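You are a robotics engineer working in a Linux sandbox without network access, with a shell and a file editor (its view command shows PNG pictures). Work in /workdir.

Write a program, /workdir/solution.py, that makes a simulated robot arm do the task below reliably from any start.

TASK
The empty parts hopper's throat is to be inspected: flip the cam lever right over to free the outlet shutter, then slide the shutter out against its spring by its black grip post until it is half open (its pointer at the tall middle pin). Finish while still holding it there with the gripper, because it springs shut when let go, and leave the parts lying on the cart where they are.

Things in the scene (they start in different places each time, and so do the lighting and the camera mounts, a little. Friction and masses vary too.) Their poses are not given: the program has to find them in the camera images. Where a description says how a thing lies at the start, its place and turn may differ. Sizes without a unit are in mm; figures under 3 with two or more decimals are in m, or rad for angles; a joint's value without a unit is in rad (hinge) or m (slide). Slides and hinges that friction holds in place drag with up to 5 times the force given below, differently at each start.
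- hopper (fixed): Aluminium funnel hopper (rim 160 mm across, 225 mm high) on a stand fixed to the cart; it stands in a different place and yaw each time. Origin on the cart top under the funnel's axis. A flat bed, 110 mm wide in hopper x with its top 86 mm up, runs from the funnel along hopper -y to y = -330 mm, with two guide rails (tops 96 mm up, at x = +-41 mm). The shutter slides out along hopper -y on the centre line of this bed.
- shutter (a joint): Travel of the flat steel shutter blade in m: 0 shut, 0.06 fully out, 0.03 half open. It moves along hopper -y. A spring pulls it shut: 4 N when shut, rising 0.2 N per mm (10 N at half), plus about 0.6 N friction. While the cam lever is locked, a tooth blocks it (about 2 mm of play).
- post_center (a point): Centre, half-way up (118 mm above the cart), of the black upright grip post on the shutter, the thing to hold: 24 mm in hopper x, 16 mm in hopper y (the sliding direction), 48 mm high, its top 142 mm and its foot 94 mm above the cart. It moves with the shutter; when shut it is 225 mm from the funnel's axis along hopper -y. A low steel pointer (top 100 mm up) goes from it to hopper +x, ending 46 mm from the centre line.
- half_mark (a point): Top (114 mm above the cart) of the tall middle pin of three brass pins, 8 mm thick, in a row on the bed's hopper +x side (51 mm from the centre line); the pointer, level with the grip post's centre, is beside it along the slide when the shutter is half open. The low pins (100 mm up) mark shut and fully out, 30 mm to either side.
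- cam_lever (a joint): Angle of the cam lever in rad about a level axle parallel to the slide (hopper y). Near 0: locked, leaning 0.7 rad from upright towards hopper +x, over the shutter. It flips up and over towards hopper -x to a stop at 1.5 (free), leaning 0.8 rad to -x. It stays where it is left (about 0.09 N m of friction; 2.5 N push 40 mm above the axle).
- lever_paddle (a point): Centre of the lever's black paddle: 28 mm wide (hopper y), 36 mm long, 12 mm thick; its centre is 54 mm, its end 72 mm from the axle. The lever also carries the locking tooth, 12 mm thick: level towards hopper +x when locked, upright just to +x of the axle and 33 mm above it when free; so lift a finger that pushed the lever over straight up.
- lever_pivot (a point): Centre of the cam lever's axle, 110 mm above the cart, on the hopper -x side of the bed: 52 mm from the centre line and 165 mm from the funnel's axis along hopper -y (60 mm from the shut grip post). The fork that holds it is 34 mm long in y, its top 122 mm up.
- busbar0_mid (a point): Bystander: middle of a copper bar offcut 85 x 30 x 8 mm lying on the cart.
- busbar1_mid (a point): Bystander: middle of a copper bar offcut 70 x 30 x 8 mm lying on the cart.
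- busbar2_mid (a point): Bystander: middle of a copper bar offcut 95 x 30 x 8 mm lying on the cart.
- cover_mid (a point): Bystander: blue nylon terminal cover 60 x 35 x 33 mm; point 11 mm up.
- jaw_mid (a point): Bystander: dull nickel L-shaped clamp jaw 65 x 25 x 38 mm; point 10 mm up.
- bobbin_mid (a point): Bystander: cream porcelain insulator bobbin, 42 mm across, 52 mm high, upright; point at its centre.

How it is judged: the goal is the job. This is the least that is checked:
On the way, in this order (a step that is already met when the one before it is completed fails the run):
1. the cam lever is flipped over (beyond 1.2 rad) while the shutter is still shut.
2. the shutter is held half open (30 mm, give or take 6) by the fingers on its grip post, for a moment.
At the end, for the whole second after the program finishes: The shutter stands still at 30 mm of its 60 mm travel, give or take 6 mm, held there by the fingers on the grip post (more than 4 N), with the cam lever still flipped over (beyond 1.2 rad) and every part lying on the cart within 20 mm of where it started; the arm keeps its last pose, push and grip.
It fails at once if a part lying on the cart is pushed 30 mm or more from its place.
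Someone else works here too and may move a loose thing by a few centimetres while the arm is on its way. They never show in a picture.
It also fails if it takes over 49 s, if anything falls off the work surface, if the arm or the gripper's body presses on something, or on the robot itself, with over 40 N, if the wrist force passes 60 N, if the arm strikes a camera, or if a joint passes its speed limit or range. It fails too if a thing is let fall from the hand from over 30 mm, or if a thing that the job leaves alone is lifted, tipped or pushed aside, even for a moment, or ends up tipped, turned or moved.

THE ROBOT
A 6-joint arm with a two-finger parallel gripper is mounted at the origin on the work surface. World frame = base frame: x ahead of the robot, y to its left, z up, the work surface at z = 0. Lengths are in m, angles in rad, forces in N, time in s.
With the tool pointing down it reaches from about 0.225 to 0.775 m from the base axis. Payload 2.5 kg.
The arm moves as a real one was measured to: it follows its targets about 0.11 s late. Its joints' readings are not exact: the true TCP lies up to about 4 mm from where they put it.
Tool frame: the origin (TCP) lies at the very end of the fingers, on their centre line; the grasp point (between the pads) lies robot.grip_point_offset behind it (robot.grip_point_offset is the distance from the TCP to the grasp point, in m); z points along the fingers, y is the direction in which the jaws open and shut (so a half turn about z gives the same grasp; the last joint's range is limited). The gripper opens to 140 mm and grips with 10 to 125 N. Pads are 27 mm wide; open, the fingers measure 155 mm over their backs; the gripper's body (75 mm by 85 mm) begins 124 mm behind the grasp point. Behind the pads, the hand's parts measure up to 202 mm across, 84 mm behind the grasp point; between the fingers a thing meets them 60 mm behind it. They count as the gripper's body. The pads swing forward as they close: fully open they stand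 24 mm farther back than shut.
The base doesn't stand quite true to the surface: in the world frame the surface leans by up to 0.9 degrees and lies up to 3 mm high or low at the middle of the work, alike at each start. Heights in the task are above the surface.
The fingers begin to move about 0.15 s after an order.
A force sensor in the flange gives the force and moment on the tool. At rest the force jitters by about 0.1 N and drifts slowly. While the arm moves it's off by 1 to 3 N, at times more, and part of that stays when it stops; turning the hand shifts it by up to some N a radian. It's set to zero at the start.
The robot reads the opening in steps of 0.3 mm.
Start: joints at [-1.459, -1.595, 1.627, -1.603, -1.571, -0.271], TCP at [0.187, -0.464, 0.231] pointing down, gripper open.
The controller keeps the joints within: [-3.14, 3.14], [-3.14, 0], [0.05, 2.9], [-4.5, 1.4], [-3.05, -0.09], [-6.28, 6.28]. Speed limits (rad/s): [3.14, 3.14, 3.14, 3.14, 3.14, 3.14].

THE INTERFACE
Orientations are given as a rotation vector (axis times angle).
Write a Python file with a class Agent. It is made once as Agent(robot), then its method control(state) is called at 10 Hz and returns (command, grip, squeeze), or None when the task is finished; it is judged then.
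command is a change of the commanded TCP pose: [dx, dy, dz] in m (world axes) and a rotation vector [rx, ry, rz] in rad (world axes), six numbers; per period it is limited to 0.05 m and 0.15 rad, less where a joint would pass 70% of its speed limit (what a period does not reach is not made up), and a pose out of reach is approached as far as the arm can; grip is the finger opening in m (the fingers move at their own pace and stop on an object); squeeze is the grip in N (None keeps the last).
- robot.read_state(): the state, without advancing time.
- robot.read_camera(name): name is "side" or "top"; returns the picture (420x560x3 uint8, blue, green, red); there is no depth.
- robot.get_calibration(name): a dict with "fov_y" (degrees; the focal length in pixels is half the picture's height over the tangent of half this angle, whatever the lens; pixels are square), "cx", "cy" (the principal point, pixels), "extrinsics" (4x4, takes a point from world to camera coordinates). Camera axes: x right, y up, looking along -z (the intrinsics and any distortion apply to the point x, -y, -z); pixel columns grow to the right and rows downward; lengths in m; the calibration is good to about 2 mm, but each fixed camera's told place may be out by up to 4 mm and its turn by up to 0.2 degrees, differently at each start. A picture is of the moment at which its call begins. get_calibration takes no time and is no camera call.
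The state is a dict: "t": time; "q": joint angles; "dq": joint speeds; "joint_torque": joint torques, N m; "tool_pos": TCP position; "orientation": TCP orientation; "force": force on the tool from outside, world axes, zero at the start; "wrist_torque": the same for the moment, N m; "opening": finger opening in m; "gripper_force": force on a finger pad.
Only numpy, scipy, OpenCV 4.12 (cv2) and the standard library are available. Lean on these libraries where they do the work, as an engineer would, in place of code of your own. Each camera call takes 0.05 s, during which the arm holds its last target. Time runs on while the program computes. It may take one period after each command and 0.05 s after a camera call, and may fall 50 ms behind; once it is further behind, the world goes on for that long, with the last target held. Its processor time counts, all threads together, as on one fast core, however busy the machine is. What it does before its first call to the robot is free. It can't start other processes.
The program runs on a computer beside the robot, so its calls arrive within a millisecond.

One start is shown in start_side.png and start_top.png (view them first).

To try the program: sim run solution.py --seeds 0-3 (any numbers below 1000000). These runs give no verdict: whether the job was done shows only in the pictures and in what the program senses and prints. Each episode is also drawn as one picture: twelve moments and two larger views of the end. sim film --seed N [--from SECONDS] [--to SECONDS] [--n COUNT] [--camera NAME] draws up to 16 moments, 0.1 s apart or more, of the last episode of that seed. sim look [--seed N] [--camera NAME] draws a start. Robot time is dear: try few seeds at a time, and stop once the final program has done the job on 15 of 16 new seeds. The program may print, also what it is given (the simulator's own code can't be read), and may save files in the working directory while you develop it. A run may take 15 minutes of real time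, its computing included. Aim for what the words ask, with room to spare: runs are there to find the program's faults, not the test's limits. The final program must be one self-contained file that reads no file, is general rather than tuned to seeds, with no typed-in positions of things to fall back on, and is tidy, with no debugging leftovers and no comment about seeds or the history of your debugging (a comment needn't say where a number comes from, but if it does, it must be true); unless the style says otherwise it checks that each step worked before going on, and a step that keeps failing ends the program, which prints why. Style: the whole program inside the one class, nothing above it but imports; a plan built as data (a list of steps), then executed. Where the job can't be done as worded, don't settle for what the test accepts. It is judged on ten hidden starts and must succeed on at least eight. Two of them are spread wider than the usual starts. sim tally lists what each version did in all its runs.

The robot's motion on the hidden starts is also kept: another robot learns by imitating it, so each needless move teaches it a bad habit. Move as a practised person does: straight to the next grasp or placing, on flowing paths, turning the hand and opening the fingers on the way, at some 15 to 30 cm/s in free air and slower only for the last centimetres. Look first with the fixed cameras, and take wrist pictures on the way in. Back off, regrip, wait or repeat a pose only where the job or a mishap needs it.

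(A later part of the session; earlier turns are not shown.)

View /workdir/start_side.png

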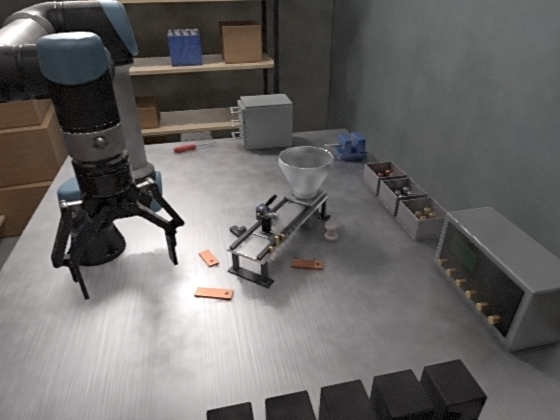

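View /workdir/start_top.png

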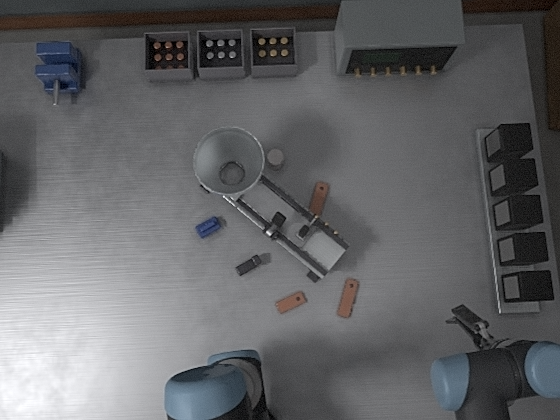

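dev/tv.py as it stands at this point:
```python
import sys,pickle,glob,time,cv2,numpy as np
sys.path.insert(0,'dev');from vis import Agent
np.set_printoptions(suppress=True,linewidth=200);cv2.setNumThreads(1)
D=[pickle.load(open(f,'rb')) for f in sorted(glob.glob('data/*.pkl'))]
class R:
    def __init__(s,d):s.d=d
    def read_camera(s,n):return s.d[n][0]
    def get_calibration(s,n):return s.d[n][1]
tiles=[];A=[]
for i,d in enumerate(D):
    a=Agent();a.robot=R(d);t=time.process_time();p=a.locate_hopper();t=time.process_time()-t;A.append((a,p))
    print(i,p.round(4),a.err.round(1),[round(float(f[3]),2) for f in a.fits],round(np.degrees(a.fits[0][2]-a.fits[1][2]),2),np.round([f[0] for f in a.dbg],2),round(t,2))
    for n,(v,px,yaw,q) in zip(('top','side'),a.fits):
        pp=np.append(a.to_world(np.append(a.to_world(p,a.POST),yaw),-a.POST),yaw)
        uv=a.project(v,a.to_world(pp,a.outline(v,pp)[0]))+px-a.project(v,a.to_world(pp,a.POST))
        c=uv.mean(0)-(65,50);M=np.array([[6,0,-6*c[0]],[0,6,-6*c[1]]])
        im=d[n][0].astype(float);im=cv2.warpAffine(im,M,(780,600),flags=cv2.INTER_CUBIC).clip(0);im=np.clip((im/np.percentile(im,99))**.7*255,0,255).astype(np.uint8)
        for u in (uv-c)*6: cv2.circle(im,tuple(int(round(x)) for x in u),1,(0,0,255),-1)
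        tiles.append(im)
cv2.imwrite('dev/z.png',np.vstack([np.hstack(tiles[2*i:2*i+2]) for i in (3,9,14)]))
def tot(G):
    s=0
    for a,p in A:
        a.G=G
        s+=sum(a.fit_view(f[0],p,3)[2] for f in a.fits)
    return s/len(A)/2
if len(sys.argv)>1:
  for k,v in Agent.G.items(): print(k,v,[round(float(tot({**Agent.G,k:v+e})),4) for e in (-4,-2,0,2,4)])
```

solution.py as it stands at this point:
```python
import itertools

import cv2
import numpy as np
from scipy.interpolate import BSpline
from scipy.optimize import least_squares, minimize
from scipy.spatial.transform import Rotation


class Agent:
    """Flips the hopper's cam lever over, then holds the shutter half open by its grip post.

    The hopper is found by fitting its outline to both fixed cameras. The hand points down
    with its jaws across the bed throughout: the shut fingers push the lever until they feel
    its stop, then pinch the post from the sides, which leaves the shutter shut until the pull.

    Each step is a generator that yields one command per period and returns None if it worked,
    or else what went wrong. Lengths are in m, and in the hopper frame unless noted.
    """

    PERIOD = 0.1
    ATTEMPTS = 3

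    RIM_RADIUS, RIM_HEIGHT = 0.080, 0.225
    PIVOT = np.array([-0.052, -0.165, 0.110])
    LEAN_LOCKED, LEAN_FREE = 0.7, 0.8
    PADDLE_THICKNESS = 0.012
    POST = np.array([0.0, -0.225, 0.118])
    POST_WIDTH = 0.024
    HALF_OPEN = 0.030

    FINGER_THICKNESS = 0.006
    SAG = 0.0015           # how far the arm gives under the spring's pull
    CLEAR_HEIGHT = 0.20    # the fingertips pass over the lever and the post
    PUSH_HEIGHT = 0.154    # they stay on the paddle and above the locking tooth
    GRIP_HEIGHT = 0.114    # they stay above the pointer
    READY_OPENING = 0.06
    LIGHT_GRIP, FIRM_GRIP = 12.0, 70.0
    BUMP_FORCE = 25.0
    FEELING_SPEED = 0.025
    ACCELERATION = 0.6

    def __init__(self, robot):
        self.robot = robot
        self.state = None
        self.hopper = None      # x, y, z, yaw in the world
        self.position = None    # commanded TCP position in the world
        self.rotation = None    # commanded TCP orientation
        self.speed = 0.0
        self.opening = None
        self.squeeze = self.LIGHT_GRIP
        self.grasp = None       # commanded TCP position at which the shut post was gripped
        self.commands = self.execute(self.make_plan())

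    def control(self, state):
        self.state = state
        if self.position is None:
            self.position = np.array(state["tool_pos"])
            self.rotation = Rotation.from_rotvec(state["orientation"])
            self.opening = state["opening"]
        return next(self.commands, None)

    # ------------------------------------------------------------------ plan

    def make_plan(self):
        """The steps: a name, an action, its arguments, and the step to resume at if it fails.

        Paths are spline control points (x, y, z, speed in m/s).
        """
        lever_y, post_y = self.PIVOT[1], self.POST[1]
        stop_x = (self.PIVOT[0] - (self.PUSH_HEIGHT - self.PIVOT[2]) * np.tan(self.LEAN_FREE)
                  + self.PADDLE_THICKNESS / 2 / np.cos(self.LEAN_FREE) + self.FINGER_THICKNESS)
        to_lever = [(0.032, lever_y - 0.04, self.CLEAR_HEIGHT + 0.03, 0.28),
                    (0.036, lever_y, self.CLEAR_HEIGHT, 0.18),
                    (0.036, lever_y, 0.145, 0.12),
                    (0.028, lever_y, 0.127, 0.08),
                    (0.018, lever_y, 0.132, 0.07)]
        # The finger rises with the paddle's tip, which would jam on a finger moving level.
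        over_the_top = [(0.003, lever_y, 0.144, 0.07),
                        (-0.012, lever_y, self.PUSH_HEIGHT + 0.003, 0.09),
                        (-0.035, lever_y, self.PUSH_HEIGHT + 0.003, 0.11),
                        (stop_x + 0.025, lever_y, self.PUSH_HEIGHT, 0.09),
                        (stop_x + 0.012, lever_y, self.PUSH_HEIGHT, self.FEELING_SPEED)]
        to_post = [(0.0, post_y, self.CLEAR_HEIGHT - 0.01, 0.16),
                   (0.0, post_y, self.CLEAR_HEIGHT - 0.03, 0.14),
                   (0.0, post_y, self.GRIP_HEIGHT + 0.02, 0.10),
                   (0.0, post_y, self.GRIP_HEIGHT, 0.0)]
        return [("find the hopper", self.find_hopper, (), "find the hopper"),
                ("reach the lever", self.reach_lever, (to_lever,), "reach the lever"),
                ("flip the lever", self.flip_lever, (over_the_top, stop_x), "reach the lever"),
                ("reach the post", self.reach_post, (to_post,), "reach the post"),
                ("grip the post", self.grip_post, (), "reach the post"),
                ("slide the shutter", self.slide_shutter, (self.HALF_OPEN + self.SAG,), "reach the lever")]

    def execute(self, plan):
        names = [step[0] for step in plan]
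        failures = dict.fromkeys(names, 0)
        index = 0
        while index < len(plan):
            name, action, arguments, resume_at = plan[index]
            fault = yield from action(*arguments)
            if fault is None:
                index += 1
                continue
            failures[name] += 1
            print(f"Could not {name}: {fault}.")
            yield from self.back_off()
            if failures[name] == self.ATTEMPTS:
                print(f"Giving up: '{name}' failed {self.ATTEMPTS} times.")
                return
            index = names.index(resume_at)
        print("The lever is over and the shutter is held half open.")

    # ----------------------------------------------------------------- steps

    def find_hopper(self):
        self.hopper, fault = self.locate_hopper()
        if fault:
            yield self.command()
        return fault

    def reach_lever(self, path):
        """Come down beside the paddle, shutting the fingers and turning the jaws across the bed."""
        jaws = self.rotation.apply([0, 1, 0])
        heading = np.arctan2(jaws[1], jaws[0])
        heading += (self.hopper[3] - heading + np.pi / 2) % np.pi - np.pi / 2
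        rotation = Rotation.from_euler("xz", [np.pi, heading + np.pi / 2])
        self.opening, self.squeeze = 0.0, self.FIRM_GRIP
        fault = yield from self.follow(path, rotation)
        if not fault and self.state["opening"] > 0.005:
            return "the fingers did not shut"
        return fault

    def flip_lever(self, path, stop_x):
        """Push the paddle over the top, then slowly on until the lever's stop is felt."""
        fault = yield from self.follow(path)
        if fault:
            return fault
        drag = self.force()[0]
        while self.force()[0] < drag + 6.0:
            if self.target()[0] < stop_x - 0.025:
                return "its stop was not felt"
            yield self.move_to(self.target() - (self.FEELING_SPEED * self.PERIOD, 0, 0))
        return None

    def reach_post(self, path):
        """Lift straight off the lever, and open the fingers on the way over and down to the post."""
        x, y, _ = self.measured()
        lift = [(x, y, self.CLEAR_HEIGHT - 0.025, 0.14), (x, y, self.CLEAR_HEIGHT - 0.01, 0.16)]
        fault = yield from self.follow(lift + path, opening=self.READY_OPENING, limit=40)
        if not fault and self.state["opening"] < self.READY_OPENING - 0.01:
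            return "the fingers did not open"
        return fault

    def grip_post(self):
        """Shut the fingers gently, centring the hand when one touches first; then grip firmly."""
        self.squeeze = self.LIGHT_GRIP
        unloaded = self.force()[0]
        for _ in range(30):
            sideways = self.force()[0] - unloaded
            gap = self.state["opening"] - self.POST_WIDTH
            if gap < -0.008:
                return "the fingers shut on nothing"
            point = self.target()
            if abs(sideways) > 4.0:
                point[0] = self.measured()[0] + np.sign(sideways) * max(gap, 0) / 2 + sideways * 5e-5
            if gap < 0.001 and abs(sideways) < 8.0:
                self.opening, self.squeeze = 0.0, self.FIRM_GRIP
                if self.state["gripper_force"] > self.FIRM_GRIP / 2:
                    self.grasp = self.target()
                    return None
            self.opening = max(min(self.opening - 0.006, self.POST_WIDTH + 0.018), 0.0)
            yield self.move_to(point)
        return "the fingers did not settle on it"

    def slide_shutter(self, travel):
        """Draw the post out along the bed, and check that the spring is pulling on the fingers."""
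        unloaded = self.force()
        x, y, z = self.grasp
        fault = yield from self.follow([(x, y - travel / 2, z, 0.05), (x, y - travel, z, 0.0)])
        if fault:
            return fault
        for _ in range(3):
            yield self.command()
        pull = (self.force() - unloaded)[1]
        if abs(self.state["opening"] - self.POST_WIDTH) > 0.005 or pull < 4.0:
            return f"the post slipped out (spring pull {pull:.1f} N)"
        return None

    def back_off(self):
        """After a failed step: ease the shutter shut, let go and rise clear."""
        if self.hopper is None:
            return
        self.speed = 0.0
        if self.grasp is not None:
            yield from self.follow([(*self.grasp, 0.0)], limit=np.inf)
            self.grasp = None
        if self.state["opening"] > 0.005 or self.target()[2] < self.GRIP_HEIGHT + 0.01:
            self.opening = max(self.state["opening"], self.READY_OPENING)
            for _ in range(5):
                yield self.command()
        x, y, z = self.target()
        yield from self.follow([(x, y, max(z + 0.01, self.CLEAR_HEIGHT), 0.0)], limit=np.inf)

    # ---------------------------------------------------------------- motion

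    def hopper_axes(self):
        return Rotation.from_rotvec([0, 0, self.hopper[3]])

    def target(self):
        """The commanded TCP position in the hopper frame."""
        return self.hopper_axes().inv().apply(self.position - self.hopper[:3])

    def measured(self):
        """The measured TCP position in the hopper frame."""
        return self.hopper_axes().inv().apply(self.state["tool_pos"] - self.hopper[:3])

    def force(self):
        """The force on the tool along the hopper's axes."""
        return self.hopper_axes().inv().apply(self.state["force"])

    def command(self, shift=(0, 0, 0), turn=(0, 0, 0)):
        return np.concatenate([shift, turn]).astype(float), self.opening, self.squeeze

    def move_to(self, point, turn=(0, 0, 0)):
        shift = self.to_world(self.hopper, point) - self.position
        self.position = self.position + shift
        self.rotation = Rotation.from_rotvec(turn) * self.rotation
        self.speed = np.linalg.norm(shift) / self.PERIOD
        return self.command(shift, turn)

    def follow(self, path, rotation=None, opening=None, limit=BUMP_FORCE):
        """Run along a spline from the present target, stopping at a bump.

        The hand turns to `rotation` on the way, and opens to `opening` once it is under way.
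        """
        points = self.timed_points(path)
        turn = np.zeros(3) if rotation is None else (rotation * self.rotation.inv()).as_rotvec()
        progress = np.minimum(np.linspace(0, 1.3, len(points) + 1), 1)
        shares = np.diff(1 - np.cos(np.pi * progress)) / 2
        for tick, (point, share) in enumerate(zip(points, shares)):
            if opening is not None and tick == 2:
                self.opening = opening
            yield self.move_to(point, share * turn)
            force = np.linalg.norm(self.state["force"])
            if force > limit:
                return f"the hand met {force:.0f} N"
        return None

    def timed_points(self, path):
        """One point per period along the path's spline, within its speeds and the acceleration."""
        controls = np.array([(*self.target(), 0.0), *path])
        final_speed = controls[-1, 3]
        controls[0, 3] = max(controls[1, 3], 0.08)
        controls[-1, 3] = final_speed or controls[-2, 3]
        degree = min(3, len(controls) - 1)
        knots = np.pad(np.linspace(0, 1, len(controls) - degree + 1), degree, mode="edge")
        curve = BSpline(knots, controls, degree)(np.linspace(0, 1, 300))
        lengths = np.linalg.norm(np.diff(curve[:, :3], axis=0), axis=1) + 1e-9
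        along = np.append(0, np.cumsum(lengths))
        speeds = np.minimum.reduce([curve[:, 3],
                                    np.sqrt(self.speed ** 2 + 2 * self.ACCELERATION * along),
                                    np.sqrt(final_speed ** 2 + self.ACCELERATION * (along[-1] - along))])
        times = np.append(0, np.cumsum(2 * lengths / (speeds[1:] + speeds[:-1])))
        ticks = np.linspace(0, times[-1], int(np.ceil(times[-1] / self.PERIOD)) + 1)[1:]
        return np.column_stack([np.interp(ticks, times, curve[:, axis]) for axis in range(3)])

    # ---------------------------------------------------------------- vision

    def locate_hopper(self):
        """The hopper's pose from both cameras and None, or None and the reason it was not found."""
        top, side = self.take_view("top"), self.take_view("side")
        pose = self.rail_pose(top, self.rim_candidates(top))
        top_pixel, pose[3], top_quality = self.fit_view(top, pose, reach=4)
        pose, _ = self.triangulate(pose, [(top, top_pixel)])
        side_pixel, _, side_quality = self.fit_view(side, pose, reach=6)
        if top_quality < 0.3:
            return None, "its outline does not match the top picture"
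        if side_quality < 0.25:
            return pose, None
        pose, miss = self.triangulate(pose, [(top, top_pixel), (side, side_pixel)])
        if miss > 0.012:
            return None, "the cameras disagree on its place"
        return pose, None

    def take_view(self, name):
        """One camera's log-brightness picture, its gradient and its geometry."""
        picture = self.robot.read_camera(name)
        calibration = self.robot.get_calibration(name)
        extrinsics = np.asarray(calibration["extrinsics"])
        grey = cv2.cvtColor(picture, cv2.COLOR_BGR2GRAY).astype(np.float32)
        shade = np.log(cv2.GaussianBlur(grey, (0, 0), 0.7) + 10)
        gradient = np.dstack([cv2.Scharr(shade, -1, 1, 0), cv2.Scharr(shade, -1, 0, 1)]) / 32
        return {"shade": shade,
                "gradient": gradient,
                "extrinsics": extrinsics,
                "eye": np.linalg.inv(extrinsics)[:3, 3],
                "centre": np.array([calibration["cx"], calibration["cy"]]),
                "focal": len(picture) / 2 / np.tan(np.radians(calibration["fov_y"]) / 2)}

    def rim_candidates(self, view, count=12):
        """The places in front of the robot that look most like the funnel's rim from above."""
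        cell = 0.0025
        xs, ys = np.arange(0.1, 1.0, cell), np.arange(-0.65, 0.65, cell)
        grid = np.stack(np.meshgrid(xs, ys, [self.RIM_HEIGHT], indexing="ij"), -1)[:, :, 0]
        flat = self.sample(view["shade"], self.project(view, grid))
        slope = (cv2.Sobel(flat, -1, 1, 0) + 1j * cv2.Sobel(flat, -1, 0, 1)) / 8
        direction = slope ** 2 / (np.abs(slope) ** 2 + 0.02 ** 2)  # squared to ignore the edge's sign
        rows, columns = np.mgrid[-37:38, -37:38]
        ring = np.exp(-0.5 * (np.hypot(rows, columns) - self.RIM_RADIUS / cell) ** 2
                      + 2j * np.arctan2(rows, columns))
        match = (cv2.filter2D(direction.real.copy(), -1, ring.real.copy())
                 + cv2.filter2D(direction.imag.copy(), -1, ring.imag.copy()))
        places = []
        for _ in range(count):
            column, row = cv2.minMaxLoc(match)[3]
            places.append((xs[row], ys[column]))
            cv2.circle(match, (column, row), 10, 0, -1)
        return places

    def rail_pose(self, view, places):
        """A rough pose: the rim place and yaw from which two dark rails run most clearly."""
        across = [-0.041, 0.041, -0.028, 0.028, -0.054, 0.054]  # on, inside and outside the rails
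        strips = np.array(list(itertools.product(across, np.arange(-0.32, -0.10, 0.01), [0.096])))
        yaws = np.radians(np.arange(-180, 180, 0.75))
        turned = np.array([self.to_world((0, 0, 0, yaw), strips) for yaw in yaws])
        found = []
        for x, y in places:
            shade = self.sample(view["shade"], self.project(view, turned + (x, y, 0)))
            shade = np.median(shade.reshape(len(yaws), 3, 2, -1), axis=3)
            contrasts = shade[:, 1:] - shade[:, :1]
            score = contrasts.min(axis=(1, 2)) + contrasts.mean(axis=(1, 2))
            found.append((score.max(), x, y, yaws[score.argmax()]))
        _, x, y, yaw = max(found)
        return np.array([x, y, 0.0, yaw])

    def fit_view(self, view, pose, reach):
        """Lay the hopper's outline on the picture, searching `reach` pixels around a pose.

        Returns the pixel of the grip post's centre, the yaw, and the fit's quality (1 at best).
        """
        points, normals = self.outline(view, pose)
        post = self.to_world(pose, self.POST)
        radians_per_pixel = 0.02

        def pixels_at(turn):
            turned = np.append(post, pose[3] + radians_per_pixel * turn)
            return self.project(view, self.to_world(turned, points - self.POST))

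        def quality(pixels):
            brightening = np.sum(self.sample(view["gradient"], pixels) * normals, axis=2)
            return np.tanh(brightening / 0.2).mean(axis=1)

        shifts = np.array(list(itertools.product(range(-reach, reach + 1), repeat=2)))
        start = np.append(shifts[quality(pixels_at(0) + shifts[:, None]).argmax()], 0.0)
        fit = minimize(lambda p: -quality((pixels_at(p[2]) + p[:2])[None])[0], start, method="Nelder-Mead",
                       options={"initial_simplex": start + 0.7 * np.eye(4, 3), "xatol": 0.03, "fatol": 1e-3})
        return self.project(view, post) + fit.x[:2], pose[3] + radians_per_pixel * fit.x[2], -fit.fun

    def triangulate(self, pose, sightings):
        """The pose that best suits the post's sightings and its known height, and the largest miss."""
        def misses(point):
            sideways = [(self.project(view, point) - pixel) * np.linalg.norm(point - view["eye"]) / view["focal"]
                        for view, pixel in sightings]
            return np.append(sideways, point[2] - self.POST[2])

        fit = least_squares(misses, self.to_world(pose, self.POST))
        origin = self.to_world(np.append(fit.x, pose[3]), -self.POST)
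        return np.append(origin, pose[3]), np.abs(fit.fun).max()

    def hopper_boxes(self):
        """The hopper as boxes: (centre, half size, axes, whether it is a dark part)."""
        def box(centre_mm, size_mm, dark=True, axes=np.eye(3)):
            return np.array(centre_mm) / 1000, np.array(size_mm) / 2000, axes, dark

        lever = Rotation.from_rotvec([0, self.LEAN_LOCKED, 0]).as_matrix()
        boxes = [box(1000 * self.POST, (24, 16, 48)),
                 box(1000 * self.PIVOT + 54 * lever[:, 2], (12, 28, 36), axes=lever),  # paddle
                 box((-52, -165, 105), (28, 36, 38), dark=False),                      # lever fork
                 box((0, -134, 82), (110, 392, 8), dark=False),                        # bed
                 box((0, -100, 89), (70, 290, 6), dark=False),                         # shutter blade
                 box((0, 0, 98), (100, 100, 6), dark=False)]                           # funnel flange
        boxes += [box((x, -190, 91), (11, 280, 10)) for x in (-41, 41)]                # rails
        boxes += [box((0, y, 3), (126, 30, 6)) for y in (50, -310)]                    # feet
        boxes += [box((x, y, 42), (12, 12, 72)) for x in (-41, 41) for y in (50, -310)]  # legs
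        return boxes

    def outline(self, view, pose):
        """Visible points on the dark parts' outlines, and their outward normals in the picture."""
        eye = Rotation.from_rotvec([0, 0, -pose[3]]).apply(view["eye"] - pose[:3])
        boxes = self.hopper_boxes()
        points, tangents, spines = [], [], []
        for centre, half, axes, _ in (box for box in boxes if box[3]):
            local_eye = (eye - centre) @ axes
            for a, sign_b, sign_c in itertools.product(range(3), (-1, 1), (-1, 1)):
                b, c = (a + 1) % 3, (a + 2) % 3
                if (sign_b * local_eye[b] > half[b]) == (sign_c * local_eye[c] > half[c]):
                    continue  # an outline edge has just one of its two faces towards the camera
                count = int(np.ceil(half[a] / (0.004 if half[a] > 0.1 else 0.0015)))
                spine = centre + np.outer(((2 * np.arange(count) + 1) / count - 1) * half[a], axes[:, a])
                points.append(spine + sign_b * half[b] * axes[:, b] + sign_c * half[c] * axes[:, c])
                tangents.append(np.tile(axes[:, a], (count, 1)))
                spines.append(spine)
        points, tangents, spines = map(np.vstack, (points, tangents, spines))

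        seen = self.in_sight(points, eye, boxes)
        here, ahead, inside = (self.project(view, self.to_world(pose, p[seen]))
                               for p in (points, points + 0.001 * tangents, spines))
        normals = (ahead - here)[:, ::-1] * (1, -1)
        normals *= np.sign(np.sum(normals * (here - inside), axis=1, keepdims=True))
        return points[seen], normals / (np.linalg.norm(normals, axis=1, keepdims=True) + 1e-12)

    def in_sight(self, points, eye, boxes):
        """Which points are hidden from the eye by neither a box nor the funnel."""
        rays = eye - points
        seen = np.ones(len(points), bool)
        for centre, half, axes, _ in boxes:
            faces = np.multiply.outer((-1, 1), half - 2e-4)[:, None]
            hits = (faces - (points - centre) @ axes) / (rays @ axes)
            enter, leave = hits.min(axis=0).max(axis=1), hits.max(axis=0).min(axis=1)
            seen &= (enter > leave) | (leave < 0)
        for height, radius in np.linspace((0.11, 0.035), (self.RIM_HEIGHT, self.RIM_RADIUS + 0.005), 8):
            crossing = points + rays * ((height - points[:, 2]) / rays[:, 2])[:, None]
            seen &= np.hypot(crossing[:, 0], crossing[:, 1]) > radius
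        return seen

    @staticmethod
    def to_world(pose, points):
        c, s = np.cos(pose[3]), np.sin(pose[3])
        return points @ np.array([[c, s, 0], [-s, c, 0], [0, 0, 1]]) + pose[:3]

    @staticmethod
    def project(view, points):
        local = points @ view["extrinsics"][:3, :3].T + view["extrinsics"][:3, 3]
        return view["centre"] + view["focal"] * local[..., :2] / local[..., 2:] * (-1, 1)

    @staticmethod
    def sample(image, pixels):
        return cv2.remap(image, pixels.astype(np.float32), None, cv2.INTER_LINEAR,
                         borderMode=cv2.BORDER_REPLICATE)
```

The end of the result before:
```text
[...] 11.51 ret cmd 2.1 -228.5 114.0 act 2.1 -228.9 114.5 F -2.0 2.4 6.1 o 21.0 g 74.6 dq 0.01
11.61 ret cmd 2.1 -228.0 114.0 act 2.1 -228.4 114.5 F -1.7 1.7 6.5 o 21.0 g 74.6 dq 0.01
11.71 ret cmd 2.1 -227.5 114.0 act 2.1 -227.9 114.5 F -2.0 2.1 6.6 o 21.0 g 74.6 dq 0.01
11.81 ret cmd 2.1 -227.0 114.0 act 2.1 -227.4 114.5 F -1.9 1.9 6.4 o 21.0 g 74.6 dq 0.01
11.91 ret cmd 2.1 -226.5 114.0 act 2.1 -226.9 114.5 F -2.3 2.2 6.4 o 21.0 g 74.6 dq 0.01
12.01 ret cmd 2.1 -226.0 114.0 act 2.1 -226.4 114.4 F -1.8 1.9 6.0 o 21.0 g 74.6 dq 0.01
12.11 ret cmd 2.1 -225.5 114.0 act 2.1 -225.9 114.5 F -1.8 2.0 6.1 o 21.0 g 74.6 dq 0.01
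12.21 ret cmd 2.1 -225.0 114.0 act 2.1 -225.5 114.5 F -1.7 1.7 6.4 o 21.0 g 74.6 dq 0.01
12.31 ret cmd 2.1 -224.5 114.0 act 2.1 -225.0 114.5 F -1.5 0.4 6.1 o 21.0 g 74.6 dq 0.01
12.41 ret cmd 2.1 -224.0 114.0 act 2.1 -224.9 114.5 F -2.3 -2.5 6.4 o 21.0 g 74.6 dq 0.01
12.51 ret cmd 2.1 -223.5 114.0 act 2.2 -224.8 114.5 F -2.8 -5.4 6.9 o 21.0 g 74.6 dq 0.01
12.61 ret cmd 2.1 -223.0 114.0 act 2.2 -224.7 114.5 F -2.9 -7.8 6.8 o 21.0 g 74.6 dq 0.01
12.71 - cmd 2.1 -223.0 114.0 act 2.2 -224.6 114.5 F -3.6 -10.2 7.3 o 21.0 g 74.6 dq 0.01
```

```bash
cd /workdir; python3 - <<'E'
s=open('solution.py').read()
def sub(a,b):
    global s
    assert a in s,a
    s=s.replace(a,b)
def rep(a,b,new):
    global s
    i=s.index(a);j=s.index(b,i);s=s[:i]+new+s[j:]
rep("    FINGER_THICKNESS =","    def __init__",'''    FINGER_THICKNESS = 0.006
    SAG = 0.0015           # how far the arm gives under the spring's pull
    CLEAR_HEIGHT = 0.20    # the fingertips pass over the lever and the post
    PUSH_HEIGHT = 0.154    # they stay on the paddle and above the locking tooth
    GRIP_HEIGHT = 0.114    # they stay above the pointer
    READY_OPENING = 0.06
    LIGHT_GRIP, FIRM_GRIP = 12.0, 70.0  # N
    STOP_FORCE = 6.0       # N beyond the lever's drag
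    BUMP_FORCE = 35.0      # N
    YIELD = 5e-5           # m the hand gives way per N while centring
    FEELING_SPEED = 0.025  # m/s
    ACCELERATION = 0.6     # m/s^2

''')
sub("drag + 6.0","drag + self.STOP_FORCE")
sub("sideways * 5e-5","sideways * self.YIELD")
sub(", limit=40)",")")
sub('''        x, y, _ = self.measured()
        lift = [(x, y, self.CLEAR_HEIGHT - 0.025, 0.14), (x, y, self.CLEAR_HEIGHT - 0.01, 0.16)]
''','''        x, y, z = self.measured()
        lift = [(x, y, max(z, self.CLEAR_HEIGHT - below), 0.15) for below in (0.025, 0.01)]
''')
sub('''self.state["opening"] > 0.005 or self.target()[2] < self.GRIP_HEIGHT + 0.01:
            self.opening = max(self.state["opening"], self.READY_OPENING)''','''self.target()[2] < self.GRIP_HEIGHT + 0.005:
            self.opening = self.READY_OPENING''')
sub('''        return [("find the hopper"''','''        return [("find the hopper"''')
sub('''        if side_quality < 0.25:
''','''        if side_quality < 0.25:
            print("The side picture is unclear; going by the top picture alone.")
''')
sub('''        lever_y, post_y = self.PIVOT[1], self.POST[1]
''','''        lever_y, post_y = self.PIVOT[1], self.POST[1]
        # Where the TCP stands when the finger holds the paddle against its stop.
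''')
open('solution.py','w').write(s)
E
cat > dev/stress.py <<'E'
import sys,pickle,glob,cv2,numpy as np
sys.path.insert(0,'.');from solution import Agent
D=[pickle.load(open(f,'rb')) for f in sorted(glob.glob('data/*.pkl'))]
rng=np.random.default_rng(0)
class R:
    def __init__(s,d,f):s.d=d;s.f=f
    def read_camera(s,n):return np.clip(s.f(s.d[n][0].astype(np.float32)),0,255).astype(np.uint8)
    def get_calibration(s,n):return s.d[n][1]
F=dict(dark=lambda i:i*.5+rng.normal(0,2,i.shape),bright=lambda i:i*1.5,noise=lambda i:i+rng.normal(0,5,i.shape[:2])[...,None],blur=lambda i:cv2.GaussianBlur(i,(0,0),.9),haze=lambda i:i*.7+30)
ref=[Agent(R(d,lambda i:i)).locate_hopper()[0] for d in D]
for k,f in F.items():
    e=[]
    for d,p in zip(D,ref):
        a=Agent(R(d,f));q,why=a.locate_hopper()
        e.append(why or round(float(np.linalg.norm(a.to_world(p,a.POST)-a.to_world(q,a.POST))*1e3),1))
    print(k,e)
E
python3 dev/stress.py
```

```text
dark [0.1, 0.1, 0.1, 0.1, 0.1, 0.1, 0.1, 0.1, 0.2, 0.1, 0.1, 0.0, 0.1, 0.1, 0.1, 0.1]
bright [0.1, 0.3, 0.1, 0.1, 0.1, 0.1, 0.1, 0.1, 0.1, 0.1, 0.1, 0.1, 0.1, 0.1, 0.1, 0.1]
noise [0.1, 0.1, 0.0, 0.1, 0.1, 0.1, 0.1, 0.2, 0.1, 0.1, 0.1, 0.1, 0.1, 0.0, 0.2, 0.1]
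blur [0.2, 0.4, 0.2, 0.4, 0.2, 0.3, 0.2, 0.2, 0.3, 0.1, 0.2, 0.2, 0.5, 0.2, 0.4, 0.2]
The side picture is unclear; going by the top picture alone.
haze [0.1, 0.4, 0.4, 0.2, 0.2, 0.3, 0.1, 0.3, 0.1, 0.1, 0.1, 3.7, 0.2, 0.1, 0.1, 0.2]
```

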